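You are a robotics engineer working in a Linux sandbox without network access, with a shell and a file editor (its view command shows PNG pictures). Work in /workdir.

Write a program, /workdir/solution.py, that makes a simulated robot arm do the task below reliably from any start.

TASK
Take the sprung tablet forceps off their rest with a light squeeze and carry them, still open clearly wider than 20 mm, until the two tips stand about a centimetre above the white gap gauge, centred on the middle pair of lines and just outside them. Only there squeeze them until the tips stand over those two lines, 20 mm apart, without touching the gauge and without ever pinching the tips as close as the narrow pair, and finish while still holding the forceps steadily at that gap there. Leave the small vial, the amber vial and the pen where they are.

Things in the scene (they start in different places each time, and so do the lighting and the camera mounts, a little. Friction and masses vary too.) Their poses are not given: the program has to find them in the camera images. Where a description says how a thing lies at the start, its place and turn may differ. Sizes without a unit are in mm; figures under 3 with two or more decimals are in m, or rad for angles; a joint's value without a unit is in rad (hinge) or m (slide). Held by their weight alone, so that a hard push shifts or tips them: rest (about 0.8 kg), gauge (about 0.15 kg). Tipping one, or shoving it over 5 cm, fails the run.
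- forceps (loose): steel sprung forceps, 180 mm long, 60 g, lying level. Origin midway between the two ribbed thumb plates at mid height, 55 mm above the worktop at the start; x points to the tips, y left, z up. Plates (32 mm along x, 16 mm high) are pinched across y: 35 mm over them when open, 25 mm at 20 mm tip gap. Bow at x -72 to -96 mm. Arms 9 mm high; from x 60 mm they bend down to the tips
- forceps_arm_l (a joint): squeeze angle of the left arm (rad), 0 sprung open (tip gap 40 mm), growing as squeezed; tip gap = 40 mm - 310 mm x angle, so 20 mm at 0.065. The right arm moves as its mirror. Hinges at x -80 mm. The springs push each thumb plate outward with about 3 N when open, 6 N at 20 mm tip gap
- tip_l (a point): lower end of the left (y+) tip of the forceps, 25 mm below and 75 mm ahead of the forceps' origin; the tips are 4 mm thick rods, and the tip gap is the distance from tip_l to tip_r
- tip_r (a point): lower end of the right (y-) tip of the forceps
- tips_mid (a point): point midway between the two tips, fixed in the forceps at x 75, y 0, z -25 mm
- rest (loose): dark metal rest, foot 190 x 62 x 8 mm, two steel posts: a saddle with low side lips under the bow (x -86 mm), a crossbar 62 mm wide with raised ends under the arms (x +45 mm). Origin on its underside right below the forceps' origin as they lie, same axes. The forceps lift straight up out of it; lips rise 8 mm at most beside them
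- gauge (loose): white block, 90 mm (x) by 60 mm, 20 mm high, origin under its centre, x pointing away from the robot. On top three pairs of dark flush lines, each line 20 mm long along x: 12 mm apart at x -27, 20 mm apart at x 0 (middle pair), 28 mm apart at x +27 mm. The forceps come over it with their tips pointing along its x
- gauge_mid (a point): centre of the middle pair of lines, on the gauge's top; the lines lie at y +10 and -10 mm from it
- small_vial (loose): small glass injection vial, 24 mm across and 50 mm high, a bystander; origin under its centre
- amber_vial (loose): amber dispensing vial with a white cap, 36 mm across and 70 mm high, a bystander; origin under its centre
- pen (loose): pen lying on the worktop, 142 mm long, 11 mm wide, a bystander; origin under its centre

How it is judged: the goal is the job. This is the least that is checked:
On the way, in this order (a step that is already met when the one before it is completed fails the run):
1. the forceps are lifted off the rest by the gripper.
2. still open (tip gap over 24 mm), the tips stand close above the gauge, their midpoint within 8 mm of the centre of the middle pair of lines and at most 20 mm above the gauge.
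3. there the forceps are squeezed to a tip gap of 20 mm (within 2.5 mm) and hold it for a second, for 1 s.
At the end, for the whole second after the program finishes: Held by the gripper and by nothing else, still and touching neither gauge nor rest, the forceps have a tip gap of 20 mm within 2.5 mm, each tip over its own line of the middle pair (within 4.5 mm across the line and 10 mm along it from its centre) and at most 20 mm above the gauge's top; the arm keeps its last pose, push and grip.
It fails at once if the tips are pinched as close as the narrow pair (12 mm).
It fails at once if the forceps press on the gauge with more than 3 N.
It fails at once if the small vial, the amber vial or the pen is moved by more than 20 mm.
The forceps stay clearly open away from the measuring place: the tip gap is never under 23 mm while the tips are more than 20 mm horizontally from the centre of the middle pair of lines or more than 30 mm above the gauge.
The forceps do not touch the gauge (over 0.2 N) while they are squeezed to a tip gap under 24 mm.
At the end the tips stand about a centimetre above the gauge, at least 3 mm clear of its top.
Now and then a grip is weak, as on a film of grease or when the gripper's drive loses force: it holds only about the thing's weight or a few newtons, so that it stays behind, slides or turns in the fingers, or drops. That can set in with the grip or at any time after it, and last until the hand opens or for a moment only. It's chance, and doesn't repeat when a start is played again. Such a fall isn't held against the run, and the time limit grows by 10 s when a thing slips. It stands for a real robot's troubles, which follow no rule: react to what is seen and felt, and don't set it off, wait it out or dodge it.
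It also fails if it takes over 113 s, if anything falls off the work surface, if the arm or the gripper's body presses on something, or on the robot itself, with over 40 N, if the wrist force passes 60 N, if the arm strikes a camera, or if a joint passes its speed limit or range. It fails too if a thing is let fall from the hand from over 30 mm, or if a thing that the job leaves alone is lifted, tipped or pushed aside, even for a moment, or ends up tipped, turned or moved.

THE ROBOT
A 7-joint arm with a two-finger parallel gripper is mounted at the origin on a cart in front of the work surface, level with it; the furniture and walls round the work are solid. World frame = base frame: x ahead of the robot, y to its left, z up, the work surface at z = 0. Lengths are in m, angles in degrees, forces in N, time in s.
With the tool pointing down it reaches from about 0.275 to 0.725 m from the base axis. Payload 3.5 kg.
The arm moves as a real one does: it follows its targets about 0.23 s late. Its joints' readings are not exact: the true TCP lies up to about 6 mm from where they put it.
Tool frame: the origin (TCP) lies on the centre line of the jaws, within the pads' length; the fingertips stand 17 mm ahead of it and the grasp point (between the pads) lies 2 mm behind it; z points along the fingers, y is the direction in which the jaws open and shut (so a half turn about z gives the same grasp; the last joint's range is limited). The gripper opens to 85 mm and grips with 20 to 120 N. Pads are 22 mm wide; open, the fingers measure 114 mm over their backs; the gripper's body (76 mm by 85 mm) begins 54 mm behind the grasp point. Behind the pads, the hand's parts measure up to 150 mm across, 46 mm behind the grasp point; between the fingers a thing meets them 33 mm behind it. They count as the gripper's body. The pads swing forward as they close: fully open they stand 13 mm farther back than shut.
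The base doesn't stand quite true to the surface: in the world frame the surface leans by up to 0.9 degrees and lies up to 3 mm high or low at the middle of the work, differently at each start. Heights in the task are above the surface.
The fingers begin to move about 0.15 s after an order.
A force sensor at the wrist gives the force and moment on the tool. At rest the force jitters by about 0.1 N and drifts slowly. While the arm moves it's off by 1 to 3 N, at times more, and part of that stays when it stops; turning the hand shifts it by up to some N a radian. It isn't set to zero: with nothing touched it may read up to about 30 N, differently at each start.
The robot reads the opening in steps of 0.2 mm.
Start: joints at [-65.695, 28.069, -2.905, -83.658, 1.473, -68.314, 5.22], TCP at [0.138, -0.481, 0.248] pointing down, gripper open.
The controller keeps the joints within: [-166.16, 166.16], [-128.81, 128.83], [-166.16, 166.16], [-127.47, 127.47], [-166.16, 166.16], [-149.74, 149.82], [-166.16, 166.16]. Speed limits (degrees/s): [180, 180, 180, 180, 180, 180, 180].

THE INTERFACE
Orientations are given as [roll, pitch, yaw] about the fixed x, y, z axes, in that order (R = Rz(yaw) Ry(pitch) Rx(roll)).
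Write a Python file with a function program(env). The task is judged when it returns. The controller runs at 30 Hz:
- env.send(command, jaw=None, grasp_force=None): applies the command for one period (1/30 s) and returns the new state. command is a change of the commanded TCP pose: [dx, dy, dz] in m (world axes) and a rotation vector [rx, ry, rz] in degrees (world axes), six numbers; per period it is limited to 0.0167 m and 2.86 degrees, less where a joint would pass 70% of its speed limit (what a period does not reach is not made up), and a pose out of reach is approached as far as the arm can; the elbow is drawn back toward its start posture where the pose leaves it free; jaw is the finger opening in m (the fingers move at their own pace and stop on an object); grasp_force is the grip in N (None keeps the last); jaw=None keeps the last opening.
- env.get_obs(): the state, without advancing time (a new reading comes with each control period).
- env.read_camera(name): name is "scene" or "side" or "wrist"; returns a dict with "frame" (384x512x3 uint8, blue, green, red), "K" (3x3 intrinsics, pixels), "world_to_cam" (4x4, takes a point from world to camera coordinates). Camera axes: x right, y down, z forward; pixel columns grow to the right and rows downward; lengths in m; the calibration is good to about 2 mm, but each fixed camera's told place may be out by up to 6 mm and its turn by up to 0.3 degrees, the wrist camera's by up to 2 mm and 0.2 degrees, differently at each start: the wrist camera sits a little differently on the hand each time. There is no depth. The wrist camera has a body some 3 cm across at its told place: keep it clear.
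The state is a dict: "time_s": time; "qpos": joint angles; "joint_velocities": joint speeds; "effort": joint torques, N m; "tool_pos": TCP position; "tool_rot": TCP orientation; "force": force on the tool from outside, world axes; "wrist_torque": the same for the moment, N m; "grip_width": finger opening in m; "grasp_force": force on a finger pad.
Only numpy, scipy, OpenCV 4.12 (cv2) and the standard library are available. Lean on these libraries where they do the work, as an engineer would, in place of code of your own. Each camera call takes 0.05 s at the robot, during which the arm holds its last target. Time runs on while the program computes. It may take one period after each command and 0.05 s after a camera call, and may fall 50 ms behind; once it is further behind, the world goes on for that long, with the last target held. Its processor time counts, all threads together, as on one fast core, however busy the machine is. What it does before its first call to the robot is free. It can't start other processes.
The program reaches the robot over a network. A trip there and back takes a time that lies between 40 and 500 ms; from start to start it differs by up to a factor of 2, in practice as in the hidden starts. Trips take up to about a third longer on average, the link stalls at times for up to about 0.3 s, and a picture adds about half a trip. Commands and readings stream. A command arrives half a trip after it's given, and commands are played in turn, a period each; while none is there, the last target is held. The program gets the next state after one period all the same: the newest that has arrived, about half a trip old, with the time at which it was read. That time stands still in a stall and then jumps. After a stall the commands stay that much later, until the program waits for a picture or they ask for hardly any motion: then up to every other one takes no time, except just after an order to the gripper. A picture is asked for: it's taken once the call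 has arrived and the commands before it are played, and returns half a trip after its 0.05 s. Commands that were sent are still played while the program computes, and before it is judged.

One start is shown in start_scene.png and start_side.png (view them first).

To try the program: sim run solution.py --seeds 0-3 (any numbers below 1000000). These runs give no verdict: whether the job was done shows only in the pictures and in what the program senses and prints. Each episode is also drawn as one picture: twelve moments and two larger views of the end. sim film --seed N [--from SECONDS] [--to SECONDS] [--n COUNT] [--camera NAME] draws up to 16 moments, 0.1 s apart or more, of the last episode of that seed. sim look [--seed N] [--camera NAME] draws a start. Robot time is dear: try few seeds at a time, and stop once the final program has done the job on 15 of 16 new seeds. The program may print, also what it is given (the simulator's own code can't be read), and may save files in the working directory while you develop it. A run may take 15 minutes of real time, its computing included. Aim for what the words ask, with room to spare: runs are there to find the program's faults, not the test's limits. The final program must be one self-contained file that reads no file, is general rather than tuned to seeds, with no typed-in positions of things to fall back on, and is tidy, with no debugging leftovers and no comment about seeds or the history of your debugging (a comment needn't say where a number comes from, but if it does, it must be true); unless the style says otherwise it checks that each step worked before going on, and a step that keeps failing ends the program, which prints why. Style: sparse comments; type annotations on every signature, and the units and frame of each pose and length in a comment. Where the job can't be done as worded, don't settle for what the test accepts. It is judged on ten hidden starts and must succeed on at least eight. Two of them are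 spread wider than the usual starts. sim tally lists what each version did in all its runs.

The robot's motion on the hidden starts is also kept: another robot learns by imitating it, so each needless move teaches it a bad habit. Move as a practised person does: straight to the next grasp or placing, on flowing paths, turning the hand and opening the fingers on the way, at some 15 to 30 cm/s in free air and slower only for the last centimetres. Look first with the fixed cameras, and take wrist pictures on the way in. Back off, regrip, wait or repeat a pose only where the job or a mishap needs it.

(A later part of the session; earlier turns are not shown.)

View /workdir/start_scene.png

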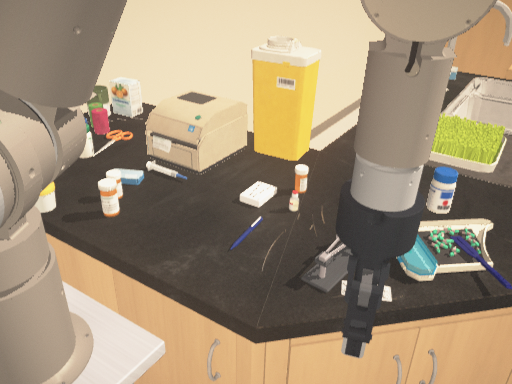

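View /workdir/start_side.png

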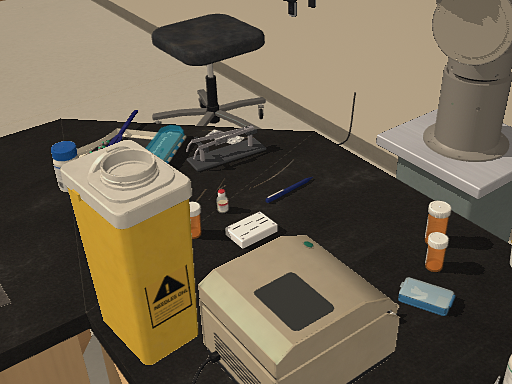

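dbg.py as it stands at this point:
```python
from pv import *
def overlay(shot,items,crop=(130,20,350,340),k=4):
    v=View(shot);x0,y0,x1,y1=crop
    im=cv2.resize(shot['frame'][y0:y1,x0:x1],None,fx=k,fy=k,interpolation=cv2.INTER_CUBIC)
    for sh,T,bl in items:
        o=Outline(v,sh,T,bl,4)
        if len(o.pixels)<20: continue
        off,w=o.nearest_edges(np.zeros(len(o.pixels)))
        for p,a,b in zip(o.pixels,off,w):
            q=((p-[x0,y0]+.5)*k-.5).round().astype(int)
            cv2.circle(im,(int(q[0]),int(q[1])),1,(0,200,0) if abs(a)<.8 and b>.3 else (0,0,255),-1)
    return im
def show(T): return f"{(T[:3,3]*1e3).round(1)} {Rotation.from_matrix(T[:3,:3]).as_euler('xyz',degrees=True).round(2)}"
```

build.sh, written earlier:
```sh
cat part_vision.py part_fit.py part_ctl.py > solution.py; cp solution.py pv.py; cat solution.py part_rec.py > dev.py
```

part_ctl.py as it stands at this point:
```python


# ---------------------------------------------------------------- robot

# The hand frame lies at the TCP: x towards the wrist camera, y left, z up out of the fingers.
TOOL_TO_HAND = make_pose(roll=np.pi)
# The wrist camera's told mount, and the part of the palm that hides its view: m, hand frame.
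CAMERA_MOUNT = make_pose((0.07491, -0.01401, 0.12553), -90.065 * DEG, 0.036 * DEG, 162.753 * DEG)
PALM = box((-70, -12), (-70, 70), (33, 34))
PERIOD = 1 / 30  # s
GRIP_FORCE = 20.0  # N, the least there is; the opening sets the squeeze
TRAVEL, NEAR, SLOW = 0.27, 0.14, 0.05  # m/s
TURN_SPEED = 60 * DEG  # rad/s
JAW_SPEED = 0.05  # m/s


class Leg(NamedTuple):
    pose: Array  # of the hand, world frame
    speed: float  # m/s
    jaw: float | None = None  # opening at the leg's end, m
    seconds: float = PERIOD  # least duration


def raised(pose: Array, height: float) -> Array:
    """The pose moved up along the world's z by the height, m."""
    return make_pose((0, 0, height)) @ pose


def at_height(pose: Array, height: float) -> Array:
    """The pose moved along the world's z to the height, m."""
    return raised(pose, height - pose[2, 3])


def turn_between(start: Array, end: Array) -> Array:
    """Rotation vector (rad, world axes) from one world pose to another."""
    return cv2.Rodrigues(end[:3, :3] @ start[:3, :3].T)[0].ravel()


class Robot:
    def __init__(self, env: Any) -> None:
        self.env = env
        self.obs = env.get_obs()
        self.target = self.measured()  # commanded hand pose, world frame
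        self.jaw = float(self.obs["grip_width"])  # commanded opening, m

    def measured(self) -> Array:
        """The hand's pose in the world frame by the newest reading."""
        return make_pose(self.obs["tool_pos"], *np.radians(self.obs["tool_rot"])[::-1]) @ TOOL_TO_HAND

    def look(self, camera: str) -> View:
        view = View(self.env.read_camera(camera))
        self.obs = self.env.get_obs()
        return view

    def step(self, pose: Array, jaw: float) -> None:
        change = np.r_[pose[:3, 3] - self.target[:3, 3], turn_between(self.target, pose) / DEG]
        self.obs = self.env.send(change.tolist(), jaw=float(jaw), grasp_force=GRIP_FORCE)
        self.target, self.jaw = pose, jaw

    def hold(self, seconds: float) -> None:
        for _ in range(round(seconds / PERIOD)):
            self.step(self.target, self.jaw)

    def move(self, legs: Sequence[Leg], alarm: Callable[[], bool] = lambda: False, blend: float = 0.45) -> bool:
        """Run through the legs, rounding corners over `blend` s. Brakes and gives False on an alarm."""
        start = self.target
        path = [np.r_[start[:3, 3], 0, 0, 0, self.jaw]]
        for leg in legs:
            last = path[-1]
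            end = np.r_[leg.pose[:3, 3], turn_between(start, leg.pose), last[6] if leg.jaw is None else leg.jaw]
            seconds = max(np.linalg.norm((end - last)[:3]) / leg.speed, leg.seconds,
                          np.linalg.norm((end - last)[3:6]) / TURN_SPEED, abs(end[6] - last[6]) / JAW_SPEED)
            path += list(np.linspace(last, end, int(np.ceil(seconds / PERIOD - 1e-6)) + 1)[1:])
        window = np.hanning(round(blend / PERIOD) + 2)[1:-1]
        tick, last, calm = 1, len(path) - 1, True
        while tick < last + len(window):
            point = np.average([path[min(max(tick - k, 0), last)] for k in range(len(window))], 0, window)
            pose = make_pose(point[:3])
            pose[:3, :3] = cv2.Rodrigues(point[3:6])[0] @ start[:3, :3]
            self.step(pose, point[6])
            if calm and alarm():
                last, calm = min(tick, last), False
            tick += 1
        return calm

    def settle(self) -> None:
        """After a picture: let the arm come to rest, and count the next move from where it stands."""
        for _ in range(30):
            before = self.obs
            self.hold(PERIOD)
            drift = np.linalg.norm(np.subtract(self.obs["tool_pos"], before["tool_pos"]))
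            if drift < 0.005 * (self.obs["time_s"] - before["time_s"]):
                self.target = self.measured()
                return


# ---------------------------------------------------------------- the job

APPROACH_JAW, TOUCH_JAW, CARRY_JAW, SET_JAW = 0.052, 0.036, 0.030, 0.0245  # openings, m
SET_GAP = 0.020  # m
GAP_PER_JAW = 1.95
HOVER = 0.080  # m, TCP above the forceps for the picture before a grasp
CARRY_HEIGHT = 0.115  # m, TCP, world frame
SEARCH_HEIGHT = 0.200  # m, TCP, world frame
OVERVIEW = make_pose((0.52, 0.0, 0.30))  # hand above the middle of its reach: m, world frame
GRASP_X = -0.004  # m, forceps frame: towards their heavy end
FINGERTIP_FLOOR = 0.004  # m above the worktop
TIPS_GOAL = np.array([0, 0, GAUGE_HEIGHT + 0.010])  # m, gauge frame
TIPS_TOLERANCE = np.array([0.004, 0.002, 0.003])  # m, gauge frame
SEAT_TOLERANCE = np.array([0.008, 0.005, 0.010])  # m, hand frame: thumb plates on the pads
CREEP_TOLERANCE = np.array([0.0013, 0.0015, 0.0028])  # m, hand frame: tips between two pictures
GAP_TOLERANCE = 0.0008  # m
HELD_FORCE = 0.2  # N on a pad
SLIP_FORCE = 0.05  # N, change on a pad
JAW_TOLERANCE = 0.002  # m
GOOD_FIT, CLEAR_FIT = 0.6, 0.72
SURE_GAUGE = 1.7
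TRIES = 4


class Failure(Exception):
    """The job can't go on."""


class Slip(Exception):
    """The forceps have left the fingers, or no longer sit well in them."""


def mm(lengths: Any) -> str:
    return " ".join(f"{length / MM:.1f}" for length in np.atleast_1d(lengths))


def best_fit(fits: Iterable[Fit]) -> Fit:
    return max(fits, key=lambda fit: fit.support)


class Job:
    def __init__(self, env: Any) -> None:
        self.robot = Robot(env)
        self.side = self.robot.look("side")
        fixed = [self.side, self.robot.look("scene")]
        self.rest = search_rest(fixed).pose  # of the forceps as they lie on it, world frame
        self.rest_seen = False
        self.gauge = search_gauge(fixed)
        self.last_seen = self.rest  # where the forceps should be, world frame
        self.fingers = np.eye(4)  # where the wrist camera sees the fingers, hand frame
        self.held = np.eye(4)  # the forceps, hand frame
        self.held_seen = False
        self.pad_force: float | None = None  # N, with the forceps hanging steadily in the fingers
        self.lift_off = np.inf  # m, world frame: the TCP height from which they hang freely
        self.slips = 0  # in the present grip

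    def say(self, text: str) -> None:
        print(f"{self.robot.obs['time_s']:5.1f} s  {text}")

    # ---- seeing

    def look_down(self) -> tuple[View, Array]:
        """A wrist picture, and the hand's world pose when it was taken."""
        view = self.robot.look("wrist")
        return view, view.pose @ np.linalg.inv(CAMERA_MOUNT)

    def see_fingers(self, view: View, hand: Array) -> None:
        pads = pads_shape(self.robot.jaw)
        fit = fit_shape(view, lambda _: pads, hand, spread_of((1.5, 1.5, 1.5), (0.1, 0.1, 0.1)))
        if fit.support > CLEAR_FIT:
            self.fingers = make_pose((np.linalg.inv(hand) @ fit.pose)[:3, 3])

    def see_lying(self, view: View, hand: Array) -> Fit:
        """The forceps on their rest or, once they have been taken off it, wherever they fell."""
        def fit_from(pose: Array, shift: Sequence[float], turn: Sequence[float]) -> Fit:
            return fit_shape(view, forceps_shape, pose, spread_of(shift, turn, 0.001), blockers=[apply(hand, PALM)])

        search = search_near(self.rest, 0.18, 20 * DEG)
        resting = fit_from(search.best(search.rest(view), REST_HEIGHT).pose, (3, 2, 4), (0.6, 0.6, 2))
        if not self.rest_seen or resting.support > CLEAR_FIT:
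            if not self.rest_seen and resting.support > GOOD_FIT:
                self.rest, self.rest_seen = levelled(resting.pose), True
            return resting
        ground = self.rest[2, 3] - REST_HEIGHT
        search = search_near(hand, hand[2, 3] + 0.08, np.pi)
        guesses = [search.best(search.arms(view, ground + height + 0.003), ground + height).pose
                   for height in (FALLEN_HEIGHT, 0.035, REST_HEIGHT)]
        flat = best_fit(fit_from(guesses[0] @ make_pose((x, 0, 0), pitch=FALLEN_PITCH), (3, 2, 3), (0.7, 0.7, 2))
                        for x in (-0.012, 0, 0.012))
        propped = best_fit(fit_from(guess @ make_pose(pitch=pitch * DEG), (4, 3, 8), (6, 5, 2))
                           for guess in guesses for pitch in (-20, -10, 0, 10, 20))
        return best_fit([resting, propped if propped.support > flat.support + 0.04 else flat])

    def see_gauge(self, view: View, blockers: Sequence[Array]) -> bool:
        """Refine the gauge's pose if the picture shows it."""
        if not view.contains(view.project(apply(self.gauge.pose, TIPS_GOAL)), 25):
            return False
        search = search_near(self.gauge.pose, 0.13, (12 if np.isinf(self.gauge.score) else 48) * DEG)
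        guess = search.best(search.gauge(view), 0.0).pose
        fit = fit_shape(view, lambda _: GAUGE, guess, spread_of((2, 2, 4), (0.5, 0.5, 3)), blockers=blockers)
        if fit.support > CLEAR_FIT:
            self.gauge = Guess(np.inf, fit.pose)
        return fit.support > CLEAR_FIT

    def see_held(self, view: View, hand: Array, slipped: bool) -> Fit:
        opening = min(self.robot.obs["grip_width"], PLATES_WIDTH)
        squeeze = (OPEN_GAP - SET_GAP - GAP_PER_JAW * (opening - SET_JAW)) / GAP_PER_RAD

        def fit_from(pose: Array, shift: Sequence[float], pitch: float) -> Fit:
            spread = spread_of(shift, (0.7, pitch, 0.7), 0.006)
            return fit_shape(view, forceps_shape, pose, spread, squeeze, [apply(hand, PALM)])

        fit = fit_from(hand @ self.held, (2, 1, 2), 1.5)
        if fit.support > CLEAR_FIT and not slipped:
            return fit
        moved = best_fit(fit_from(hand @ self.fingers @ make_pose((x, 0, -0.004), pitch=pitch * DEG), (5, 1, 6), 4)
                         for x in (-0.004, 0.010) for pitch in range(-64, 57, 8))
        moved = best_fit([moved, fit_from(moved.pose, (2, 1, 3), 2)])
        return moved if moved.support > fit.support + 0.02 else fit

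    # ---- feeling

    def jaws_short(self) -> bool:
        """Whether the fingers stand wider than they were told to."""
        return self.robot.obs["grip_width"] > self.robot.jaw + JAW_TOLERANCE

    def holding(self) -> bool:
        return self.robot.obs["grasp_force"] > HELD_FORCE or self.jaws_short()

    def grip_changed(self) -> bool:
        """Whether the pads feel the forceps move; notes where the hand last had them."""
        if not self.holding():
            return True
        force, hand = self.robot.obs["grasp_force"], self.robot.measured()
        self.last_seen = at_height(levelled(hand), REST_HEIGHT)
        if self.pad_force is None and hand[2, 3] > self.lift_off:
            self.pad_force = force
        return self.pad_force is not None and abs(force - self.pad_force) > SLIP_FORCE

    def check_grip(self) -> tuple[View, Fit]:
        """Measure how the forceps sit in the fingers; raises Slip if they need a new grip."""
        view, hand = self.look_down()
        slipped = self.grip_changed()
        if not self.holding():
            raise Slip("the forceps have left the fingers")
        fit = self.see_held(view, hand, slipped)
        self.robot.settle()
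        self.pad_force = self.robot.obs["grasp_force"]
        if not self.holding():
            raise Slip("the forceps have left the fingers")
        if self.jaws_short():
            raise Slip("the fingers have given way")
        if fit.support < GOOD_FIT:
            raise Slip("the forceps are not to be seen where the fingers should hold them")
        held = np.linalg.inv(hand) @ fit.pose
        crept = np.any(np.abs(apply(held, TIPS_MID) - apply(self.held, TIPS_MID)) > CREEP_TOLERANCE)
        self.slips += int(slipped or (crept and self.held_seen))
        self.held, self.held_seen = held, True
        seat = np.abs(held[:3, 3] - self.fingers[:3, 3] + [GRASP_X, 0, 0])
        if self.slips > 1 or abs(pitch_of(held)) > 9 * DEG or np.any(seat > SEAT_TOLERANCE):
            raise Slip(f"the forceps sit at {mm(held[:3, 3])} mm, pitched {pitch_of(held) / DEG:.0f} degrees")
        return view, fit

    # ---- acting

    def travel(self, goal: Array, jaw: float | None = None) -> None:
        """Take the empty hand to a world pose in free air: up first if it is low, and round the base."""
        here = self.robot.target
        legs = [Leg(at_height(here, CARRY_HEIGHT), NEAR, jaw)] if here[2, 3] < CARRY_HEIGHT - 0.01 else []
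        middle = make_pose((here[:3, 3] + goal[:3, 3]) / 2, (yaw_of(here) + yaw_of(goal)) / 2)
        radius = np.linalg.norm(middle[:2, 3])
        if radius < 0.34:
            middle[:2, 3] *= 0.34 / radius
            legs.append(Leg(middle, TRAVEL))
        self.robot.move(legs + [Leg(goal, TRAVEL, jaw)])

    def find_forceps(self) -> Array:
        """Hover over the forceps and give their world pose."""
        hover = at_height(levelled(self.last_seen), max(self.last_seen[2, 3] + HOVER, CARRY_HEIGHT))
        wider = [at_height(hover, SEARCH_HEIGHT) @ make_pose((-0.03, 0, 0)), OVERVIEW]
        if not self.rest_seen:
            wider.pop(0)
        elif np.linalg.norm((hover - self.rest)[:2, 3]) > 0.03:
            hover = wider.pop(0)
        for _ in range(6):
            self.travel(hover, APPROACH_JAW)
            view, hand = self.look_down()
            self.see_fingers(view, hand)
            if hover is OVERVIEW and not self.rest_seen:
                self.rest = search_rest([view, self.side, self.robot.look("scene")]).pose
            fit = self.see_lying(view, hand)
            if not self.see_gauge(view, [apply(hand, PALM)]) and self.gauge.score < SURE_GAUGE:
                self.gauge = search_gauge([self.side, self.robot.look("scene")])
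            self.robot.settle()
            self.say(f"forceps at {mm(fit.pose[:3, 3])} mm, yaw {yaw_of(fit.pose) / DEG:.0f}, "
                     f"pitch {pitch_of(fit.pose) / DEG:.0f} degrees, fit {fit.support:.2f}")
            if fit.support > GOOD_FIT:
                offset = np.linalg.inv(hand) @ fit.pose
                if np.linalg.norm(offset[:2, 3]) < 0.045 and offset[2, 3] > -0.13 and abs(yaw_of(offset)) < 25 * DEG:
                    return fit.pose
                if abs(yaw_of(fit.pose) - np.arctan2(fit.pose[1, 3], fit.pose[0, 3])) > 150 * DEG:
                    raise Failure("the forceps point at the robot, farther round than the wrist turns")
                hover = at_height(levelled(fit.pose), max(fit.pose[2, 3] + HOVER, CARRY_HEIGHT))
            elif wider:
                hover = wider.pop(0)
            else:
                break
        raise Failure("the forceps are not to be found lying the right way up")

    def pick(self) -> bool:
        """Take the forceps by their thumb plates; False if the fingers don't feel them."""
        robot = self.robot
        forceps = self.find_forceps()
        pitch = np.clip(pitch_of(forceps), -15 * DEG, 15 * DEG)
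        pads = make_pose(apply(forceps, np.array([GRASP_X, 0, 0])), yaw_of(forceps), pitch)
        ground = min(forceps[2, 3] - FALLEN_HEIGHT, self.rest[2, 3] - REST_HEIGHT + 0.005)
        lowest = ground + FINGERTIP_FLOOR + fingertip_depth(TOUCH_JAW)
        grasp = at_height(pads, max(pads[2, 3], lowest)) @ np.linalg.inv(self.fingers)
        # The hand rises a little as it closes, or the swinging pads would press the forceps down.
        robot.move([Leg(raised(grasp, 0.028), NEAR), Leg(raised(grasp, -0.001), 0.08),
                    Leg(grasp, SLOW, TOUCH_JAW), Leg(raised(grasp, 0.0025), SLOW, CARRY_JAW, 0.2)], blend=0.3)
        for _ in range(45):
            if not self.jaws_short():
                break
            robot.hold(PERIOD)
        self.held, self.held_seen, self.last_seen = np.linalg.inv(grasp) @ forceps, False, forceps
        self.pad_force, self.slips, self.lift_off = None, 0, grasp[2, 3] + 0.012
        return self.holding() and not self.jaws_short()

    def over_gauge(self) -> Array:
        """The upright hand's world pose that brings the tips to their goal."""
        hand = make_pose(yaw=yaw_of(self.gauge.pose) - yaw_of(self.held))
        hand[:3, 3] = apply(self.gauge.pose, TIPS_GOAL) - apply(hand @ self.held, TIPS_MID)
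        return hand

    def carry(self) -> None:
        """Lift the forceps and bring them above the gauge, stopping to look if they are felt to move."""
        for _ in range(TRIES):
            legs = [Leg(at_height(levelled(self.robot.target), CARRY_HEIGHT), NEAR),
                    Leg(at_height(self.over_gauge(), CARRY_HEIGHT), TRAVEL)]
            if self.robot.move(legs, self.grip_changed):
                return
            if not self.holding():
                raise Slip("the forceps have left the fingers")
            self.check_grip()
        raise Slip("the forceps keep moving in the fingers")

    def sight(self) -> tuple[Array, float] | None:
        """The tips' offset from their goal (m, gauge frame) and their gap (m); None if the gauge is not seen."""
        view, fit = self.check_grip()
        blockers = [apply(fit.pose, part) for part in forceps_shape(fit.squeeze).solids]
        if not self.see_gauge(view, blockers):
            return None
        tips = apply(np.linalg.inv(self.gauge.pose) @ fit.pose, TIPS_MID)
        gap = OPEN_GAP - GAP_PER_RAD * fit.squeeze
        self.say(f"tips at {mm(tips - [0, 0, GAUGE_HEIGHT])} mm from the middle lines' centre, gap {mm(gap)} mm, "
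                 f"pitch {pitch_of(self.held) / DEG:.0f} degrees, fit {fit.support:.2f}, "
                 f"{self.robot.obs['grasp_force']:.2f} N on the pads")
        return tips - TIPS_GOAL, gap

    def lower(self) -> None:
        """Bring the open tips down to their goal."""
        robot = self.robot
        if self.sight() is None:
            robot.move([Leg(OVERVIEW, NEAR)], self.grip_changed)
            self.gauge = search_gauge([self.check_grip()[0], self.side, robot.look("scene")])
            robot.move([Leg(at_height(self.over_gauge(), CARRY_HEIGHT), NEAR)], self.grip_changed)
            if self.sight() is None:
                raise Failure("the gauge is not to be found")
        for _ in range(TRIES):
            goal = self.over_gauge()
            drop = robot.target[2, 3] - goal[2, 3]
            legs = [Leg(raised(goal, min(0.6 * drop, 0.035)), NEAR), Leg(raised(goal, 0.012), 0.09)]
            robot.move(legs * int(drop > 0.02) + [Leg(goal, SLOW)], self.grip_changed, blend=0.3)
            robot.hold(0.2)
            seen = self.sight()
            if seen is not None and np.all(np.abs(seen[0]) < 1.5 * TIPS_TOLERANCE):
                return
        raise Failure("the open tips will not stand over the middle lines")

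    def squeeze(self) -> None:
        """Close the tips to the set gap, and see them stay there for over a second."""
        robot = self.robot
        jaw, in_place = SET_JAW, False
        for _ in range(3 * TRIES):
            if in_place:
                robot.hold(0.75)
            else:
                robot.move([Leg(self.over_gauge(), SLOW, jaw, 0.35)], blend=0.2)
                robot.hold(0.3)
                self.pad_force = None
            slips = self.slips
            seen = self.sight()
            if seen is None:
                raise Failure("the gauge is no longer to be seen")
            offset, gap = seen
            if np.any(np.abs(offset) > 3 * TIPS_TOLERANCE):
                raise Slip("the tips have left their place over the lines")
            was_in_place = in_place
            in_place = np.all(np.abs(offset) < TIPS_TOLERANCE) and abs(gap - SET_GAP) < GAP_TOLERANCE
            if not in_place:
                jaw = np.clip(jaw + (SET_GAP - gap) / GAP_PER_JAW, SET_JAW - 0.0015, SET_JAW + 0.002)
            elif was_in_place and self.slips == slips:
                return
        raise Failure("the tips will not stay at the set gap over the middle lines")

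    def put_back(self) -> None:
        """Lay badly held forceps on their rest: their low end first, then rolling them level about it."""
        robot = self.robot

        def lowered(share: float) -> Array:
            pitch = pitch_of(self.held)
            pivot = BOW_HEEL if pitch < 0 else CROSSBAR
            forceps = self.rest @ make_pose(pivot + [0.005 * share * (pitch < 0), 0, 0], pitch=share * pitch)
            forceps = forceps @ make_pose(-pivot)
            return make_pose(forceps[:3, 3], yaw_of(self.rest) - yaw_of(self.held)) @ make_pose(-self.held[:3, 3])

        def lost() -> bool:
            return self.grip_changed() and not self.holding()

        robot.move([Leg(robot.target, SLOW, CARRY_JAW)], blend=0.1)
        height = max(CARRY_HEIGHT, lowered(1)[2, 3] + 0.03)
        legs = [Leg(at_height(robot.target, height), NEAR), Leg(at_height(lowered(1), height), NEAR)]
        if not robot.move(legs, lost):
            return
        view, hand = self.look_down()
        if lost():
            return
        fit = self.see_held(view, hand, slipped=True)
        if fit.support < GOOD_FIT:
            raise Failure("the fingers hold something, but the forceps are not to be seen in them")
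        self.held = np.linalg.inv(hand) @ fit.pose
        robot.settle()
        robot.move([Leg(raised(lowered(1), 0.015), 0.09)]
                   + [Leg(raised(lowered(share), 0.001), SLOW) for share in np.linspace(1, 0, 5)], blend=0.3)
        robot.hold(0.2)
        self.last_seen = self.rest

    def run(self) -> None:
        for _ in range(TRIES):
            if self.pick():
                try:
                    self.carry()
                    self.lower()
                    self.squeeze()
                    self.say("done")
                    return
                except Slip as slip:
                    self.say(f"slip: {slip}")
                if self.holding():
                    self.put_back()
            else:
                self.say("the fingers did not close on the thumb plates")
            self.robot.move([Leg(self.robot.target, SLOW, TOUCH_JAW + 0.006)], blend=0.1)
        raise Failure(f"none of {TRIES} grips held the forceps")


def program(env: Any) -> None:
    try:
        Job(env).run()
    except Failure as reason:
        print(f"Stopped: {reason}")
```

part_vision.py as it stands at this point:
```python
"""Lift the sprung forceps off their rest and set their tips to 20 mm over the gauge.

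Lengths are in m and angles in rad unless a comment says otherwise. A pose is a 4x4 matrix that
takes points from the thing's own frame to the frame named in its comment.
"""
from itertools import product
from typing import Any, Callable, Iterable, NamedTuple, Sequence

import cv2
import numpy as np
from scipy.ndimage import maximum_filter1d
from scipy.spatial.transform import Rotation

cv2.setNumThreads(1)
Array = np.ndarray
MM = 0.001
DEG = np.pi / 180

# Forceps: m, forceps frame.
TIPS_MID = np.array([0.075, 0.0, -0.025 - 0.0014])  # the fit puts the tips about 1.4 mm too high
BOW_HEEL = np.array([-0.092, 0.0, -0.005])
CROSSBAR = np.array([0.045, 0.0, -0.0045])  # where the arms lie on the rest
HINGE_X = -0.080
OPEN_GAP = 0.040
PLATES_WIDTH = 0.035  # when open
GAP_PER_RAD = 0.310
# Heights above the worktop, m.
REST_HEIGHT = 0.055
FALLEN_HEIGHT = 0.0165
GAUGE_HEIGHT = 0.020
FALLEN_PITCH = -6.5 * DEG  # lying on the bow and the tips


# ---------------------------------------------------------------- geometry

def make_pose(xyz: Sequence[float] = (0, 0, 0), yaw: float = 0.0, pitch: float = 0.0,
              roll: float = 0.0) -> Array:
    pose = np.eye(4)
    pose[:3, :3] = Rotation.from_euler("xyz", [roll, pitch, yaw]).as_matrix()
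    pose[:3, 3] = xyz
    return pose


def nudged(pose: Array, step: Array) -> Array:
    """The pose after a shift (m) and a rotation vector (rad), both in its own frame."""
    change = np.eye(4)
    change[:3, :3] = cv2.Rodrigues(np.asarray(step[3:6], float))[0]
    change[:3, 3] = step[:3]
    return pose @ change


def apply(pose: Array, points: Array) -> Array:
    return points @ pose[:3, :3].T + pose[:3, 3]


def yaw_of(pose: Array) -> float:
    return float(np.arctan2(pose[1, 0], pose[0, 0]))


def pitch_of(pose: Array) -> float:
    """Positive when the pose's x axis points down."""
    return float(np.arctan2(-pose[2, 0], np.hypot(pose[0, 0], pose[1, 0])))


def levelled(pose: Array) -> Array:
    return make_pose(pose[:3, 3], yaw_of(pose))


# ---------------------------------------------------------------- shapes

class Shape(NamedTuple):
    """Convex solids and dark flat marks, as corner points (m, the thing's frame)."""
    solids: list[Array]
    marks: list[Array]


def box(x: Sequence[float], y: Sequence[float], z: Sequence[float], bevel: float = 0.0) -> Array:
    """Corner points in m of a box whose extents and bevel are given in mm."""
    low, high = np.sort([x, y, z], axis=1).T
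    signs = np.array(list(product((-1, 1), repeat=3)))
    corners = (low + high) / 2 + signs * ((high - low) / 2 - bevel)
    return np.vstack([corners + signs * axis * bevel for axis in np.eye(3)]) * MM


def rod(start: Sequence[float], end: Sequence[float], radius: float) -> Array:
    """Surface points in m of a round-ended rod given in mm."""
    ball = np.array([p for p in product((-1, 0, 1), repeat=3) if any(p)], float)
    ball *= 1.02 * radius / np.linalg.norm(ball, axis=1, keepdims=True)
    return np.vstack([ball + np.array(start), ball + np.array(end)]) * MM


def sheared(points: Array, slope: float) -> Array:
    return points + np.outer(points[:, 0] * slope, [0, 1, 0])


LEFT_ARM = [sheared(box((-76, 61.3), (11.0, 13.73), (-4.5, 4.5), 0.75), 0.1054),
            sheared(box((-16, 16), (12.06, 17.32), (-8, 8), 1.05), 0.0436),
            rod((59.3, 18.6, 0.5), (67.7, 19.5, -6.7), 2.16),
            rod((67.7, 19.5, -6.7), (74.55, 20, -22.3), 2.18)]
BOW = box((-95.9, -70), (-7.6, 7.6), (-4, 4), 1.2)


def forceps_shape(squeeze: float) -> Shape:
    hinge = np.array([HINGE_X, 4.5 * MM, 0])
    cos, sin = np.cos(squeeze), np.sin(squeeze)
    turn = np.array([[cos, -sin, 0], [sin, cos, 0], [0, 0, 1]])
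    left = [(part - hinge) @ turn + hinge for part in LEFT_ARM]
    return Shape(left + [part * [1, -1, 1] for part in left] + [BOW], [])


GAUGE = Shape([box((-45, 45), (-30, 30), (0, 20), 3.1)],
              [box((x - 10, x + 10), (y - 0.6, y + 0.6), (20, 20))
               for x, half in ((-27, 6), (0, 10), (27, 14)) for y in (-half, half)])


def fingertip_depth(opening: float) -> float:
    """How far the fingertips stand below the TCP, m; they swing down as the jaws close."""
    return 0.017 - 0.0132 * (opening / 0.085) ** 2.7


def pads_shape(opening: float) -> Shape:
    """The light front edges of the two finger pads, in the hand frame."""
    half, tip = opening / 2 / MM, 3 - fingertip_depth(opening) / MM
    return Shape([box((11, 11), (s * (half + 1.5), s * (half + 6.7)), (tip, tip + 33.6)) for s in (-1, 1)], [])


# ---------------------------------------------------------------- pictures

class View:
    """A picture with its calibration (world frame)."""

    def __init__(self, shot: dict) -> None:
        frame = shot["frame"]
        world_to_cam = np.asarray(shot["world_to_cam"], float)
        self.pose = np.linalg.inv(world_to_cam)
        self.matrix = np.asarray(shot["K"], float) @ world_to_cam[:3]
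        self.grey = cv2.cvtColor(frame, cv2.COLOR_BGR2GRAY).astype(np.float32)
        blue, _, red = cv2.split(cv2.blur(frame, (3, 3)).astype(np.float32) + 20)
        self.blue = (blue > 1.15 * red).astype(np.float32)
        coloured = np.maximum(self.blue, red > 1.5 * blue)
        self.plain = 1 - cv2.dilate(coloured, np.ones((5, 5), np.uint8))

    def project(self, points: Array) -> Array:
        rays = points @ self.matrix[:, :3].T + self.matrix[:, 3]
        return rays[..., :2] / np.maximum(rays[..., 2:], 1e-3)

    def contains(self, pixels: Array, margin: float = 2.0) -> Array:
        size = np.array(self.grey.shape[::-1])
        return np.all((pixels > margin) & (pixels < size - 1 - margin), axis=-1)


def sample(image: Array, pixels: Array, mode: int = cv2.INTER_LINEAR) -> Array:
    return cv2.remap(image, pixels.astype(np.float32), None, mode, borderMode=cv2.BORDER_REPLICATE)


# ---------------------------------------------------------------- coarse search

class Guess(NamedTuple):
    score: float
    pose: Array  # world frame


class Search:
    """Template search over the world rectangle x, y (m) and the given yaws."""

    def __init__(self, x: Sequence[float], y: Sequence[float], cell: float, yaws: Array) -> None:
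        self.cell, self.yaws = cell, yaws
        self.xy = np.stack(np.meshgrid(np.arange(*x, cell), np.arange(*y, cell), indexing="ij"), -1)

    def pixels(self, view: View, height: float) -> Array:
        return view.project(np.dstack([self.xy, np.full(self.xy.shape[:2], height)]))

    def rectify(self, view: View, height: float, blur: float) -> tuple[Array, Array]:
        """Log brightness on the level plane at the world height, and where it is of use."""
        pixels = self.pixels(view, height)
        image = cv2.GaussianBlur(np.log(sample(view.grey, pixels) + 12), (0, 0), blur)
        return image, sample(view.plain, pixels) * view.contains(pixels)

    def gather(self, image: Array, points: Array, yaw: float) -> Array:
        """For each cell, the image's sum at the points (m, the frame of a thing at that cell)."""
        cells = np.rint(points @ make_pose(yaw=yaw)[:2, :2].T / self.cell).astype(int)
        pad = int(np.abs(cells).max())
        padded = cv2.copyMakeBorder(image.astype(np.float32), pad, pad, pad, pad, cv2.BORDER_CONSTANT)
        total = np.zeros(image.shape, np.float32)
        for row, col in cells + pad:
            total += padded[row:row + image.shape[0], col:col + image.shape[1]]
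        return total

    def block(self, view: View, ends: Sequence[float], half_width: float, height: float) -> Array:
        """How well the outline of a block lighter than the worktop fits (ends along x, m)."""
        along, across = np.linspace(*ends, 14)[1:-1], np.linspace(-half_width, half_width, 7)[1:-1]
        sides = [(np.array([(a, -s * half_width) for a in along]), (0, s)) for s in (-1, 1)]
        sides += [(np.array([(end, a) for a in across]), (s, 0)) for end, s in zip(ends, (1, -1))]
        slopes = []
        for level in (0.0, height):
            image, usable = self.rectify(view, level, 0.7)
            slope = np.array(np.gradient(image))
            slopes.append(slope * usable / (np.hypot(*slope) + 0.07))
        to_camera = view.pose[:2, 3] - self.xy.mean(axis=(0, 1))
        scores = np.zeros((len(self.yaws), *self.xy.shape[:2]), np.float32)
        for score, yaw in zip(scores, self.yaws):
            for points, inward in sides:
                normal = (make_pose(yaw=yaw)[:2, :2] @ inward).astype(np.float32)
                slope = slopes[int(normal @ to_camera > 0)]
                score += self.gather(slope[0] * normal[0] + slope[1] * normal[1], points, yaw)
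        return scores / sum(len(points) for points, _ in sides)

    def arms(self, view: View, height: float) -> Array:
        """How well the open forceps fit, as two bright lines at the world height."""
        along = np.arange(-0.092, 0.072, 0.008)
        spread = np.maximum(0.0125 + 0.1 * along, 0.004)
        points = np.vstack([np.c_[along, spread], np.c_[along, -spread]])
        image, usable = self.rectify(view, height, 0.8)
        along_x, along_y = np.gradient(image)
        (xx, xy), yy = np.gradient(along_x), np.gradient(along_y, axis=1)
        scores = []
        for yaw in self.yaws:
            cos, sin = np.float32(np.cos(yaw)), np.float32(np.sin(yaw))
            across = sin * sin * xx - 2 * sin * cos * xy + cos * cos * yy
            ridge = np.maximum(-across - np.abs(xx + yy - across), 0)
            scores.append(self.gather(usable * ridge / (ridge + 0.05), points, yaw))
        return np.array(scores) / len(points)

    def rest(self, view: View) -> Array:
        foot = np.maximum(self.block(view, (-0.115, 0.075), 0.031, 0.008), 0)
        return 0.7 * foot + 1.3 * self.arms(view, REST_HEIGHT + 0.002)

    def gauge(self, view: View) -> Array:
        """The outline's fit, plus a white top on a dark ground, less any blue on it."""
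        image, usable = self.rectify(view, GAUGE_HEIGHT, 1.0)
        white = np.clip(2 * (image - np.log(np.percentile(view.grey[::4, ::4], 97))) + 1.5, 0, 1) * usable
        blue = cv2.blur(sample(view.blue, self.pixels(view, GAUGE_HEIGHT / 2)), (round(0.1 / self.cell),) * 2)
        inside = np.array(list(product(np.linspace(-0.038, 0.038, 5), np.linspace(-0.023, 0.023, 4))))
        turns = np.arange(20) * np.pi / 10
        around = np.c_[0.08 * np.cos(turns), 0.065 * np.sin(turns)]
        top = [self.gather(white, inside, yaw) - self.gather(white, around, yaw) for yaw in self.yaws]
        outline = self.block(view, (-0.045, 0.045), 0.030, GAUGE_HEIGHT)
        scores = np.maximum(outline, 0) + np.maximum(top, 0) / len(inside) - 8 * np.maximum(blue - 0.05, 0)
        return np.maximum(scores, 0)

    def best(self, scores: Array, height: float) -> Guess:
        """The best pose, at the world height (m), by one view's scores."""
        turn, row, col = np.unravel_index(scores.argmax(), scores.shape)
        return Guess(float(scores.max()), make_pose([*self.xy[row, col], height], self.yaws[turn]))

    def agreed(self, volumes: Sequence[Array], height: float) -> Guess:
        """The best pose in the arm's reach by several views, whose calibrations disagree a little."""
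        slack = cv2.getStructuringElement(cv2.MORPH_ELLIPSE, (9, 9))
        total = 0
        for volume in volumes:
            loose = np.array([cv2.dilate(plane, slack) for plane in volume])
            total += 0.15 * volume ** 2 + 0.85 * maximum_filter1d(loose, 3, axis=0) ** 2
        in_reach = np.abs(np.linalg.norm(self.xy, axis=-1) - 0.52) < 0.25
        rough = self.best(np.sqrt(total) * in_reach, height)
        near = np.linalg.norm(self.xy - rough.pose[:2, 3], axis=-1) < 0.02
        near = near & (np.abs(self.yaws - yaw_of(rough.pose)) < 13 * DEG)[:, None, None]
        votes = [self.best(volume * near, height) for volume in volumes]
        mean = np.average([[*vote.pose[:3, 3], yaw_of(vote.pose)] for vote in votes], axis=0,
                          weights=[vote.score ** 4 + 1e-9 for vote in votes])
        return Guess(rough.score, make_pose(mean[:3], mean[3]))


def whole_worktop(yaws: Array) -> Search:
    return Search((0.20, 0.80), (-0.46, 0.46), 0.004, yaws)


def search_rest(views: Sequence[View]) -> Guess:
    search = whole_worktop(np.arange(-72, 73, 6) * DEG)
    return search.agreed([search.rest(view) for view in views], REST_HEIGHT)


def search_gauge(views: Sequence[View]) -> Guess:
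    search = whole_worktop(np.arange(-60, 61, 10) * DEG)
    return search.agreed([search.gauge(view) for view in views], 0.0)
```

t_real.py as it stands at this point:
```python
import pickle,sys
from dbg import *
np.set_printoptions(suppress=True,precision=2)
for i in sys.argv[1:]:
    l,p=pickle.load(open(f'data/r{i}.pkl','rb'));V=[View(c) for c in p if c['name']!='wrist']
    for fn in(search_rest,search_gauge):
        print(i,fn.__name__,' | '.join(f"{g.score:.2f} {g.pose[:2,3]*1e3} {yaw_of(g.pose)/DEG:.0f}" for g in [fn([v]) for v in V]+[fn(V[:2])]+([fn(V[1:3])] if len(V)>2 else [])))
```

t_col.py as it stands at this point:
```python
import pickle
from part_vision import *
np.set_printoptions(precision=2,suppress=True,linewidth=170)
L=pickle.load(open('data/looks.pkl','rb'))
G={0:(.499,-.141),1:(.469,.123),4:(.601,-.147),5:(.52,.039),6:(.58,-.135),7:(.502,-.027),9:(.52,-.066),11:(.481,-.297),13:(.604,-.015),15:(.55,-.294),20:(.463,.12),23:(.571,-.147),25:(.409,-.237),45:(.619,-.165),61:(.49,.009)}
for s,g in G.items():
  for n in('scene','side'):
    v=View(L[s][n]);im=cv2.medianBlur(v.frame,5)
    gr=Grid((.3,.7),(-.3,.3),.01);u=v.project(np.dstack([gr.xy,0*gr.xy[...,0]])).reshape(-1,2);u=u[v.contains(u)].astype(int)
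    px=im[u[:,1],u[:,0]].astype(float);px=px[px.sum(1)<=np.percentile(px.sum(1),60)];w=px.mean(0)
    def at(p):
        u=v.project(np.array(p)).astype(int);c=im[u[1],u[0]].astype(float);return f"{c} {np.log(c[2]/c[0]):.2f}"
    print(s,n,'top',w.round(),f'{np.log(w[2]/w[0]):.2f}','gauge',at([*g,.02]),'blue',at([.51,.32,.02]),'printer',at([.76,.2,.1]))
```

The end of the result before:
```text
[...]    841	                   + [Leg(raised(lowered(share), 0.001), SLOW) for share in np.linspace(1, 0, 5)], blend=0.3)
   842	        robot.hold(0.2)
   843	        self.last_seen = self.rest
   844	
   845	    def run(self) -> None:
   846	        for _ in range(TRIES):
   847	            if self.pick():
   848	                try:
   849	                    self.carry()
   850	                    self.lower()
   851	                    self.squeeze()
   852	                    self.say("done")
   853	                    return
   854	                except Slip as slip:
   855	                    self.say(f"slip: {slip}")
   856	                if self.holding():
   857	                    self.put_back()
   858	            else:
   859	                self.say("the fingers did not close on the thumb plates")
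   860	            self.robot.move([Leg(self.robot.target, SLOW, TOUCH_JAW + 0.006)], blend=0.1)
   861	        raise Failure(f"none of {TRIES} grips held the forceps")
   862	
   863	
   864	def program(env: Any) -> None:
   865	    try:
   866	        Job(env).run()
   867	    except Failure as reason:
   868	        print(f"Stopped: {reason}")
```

```bash
cd /workdir; python - <<'E'
def rep(a,b):
    global s
    assert s.count(a)==1,a
    s=s.replace(a,b)
s=open('part_ctl.py').read()
rep("        view = View(self.env.read_camera(camera))\n","        view = View(self.env.read_camera(camera), 1.25 if camera == \"wrist\" else 1.0)\n")
rep("height = max(CARRY_HEIGHT, lowered(1)[2, 3] + 0.03)","height = max(RETURN_HEIGHT, lowered(1)[2, 3] + 0.03)")
rep("SEARCH_HEIGHT = 0.200","RETURN_HEIGHT = 0.150  # m, TCP, world frame: clear of the rest even with the bow hanging down\nSEARCH_HEIGHT = 0.200")
rep('''        slipped = self.grip_changed()
        if not self.holding():
            raise Slip("the forceps have left the fingers")
''','''        slipped = self.grip_changed()
        self.check_holding()
''')
rep('''["grasp_force"]
        if not self.holding():
            raise Slip("the forceps have left the fingers")
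''','''["grasp_force"]
        self.check_holding()
''')
rep('''            if not self.holding():
                raise Slip("the forceps have left the fingers")
''','''            self.check_holding()
''')
rep('''    def grip_changed(''','''    def check_holding(self) -> None:
        if not self.holding():
            raise Slip("the forceps have left the fingers")

    def grip_changed(''')
rep('''        def lowered(share: float) -> Array:
''','''        def lowered(share: float) -> Array:
            """The hand's world pose with the forceps touching the rest at that share of their pitch."""
''')
rep('''slipped: bool) -> Fit:
''','''slipped: bool) -> Fit:
        """The forceps in the fingers: near where they last sat or, failing that, at any pitch."""
''')
rep('''class Job:
''','''class Job:
    """In its methods, `hand` is the hand's world pose and `blockers` are world points (m)."""

''')
rep('''    def step(self, pose: Array, jaw: float) -> None:
''','''    def step(self, pose: Array, jaw: float) -> None:
        """Command the hand's world pose and the opening (m) for one period."""
''')
rep("GAP_PER_JAW = 1.95\n","GAP_PER_JAW = 1.95  # change of the tip gap per change of the opening\n")
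rep("GOOD_FIT, CLEAR_FIT = 0.6, 0.72\nSURE_GAUGE = 1.7\n","GOOD_FIT, CLEAR_FIT = 0.6, 0.72  # a fit's support\nSURE_GAUGE = 1.7  # a search's score\n")
open('part_ctl.py','w').write(s)
s=open('part_vision.py').read()
rep('''(world frame)."""

    def __init__(self, shot: dict) -> None:''','''(world frame); `tint` is the colour cast to allow for, 1 or more."""

    def __init__(self, shot: dict, tint: float = 1.0) -> None:''')
rep("blue > 1.15 * red","blue > 1.15 * tint * red");rep("red > 1.5 * blue","red > 1.5 * tint * blue")
rep("    def project(self, points: Array) -> Array:\n","    def project(self, points: Array) -> Array:\n        \"\"\"Pixels of world points (m).\"\"\"\n")
rep("LEFT_ARM = [","# Arm, thumb plate and the two pieces of the tip, then the bow: given in mm, forceps frame.\nLEFT_ARM = [")
rep("GAUGE = Shape(","# The block and its six lines: given in mm, gauge frame.\nGAUGE = Shape(")
rep("    return Search((0.20, 0.80), (-0.46, 0.46), 0.004, yaws)","    return Search((0.20, 0.80), (-0.46, 0.46), 0.004, yaws)  # m, world frame: the reach ahead of the arm")
rep("def forceps_shape(squeeze: float) -> Shape:\n","def forceps_shape(squeeze: float) -> Shape:\n    \"\"\"The forceps with each arm turned inward by the squeeze, rad.\"\"\"\n")
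open('part_vision.py','w').write(s)
E
bash build.sh
cat > x_wrong.py <<'E'

_init=Job.__init__
def init(self,env):
    _init(self,env);self.rest=self.last_seen=make_pose((.45,-.38,.055),.5);self.gauge=Guess(3,make_pose((.40,-.40,0)))
Job.__init__=init
_sg=Job.see_gauge
E
cat dev.py x_wrong.py > d5.py; sim run dev.py --seeds 49,50;  sim run d5.py --seeds 15
```

```text
seed 49: ran (17.49 s, 0.42 s of it while the program computed)
  peaks (forces smoothed over 0.04 s; joint_speed as a share of its limit): {'wrist_N': 1.5, 'joint_speed': 0.19}
  printed:
      5.8 s  forceps at 582.8 47.9 60.5 mm, yaw 11, pitch -0 degrees, fit 0.78
     10.9 s  tips at 12.7 24.8 70.5 mm from the middle lines' centre, gap 30.8 mm, pitch -0 degrees, fit 0.87, 4.10 N on the pads
     12.8 s  tips at -1.0 -1.5 11.4 mm from the middle lines' centre, gap 30.8 mm, pitch -1 degrees, fit 0.86, 4.11 N on the pads
     14.4 s  tips at -0.3 0.0 9.6 mm from the middle lines' centre, gap 20.1 mm, pitch -1 degrees, fit 0.82, 7.31 N on the pads
     15.8 s  tips at -0.3 0.1 9.3 mm from the middle lines' centre, gap 20.1 mm, pitch -1 degrees, fit 0.82, 7.31 N on the pads
     15.8 s  done
    saved 18
seed 50: ran (26.6 s, 0.53 s of it while the program computed)
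  peaks (forces smoothed over 0.04 s; joint_speed as a share of its limit): {'wrist_N': 1.33, 'joint_speed': 0.18}
  printed:
      6.3 s  forceps at 530.4 78.0 57.7 mm, yaw 36, pitch -0 degrees, fit 0.80
     19.5 s  tips at -8.2 13.8 74.6 mm from the middle lines' centre, gap 30.9 mm, pitch -0 degrees, fit 0.88, 4.08 N on the pads
     21.6 s  tips at 0.2 -1.0 9.5 mm from the middle lines' centre, gap 30.9 mm, pitch 0 degrees, fit 0.86, 4.08 N on the pads
     23.2 s  tips at -0.6 -0.2 9.0 mm from the middle lines' centre, gap 20.2 mm, pitch 0 degrees, fit 0.88, 7.22 N on the pads
     24.8 s  tips at -0.2 0.5 9.6 mm from the middle lines' centre, gap 20.2 mm, pitch 0 degrees, fit 0.87, 7.22 N on the pads
     24.8 s  done
    saved 19
seed 49 drawn, picture: /workdir/pics/film_24_49.png
seed 50 drawn, picture: /workdir/pics/film_24_50.png
2 run
seed 15: ran (31.45 s, 0.76 s of it while the program computed)
  peaks (forces smoothed over 0.04 s; joint_speed as a share of its limit): {'wrist_N': 5.67, 'joint_speed': 0.28}
  printed:
      4.4 s  forceps at 388.9 -347.8 51.5 mm, yaw 10, pitch -0 degrees, fit 0.26
      8.0 s  forceps at 616.6 -23.9 55.6 mm, yaw -41, pitch -0 degrees, fit 0.89
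     10.1 s  forceps at 617.6 -25.9 56.9 mm, yaw -41, pitch 0 degrees, fit 0.84
     24.7 s  tips at -5.5 15.7 76.4 mm from the middle lines' centre, gap 30.7 mm, pitch -0 degrees, fit 0.86, 4.10 N on the pads
     26.6 s  tips at -0.0 -1.3 10.3 mm from the middle lines' centre, gap 30.7 mm, pitch -0 degrees, fit 0.89, 4.10 N on the pads
     28.3 s  tips at -1.0 -0.2 8.6 mm from the middle lines' centre, gap 20.0 mm, pitch -1 degrees, fit 0.82, 7.23 N on the pads
     29.7 s  tips at -0.4 0.1 10.2 mm from the middle lines' centre, gap 20.0 mm, pitch -1 degrees, fit 0.83, 7.23 N on the pads
     29.7 s  done
    saved 20
seed 15 drawn, picture: /workdir/pics/film_25_15.png
1 run
```

```bash
cd /workdir; python t_real.py 18 19 | cut -c1-250; python - <<'E'
def rep(a,b,n=1):
    global s
    assert s.count(a)==n,a
    s=s.replace(a,b)
s=open('part_vision.py').read()
rep('''def search_gauge(views: Sequence[View]) -> Guess:
    search = whole_worktop(np.arange(-60, 61, 10) * DEG)
    return search.agreed([search.gauge(view) for view in views], 0.0)
''','''def search_gauge(views: Sequence[View], rest: Array) -> Guess:
    """The gauge anywhere but at the rest's world pose, whose foot can glare white."""
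    search = whole_worktop(np.arange(-60, 61, 10) * DEG)
    from_rest = np.abs((search.xy - rest[:2, 3]) @ levelled(rest)[:2, :2] + [0.02, 0])
    clear = np.any(from_rest > [0.12, 0.055], axis=-1)
    return search.agreed([search.gauge(view) * clear for view in views], 0.0)
''')
open('part_vision.py','w').write(s)
s=open('part_ctl.py').read()
rep("search_gauge(fixed)","search_gauge(fixed, self.rest)")
rep('self.robot.look("scene")])\n            self.robot.settle','self.robot.look("scene")], self.rest)\n            self.robot.settle')
rep('self.side, robot.look("scene")])','self.side, robot.look("scene")], self.rest)')
rep('''            self.gauge = Guess(np.inf, fit.pose)
''','''            self.gauge = Guess(np.inf, fit.pose)
        elif np.isfinite(self.gauge.score):
            self.gauge = Guess(0.0, self.gauge.pose)
''')
rep('"""Refine the gauge\'s pose if the picture shows it."""','"""Refine the gauge\'s pose if the picture shows it; doubt a guess that the picture belies."""')
open('part_ctl.py','w').write(s)
E
bash build.sh; cat > t_all.py <<'E'
import pickle
from dbg import *
from multiprocessing import Pool
np.set_printoptions(suppress=True,precision=0)
for i in (18,19,3):
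    l,p=pickle.load(open(f'data/r{i}.pkl','rb'));V=[View(c) for c in p if c['name']!='wrist'];r=search_rest(V[:2])
    print(i,[(round(g.score,2),g.pose[:2,3]*1e3) for g in [search_gauge(V[:2],r.pose)]+[search_gauge([V[0 if i!=3 else 1],v],r.pose) for v in V[2:]]])
L=pickle.load(open('data/looks.pkl','rb'))
def one(s):
    V=[View(L[s][n]) for n in('scene','side')];r=search_rest(V);g=search_gauge(V,r.pose);return s,round(r.score,2),round(g.score,2),g.pose[:2,3]*1e3
for x in sorted(Pool(4).map(one,range(64)),key=lambda x:x[2])[:9]:print(x)
E
OMP_NUM_THREADS=1 python t_all.py
```

```text
18 search_rest 1.14 [588.  56.] 12 | 1.09 [580.  64.] 12 | 1.04 [584.  64.] 12 | 1.52 [584.43  59.57] 12 | 1.50 [581.82  64.  ] 12
18 search_gauge 1.47 [ 532. -304.] 20 | 0.92 [292. 380.] 60 | 1.83 [ 520. -312.] 20 | 1.47 [ 532. -304.] 20 | 1.83 [ 520. -312.] 20
19 search_rest 1.35 [520.  80.] 36 | 1.28 [524.  84.] 36 | 1.11 [524.  84.] 36 | 0.58 [480.  56.] 30 | 1.85 [521.78  81.78] 36 | 1.69 [524.  84.] 36
19 search_gauge 1.10 [ 640. -252.] 10 | 1.13 [468.  44.] 40 | 1.72 [ 632. -260.] 0 | 1.74 [ 632. -260.] 0 | 1.34 [468.6  44.6] 39 | 1.73 [ 632. -260.] 0
18 [(1.47, array([ 532., -304.])), (2.33, array([ 524., -310.]))]
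19 [(1.12, array([ 640., -252.])), (2.01, array([ 633., -259.])), (2.02, array([ 633., -259.]))]
3 [(1.74, array([ 617., -221.])), (2.28, array([ 605., -230.]))]
(50, 1.81, 1.15, array([ 656., -248.]))
(48, 1.84, 1.42, array([ 660., -222.]))
(49, 1.47, 1.45, array([ 540., -312.]))
(46, 1.34, 1.68, array([ 596., -304.]))
(43, 1.3, 1.83, array([ 572., -308.]))
(37, 1.02, 1.84, array([642.,  83.]))
(22, 1.42, 1.86, array([637.,  87.]))
(51, 1.27, 1.9, array([612.,  80.]))
(55, 1.27, 1.91, array([582.,  51.]))
```

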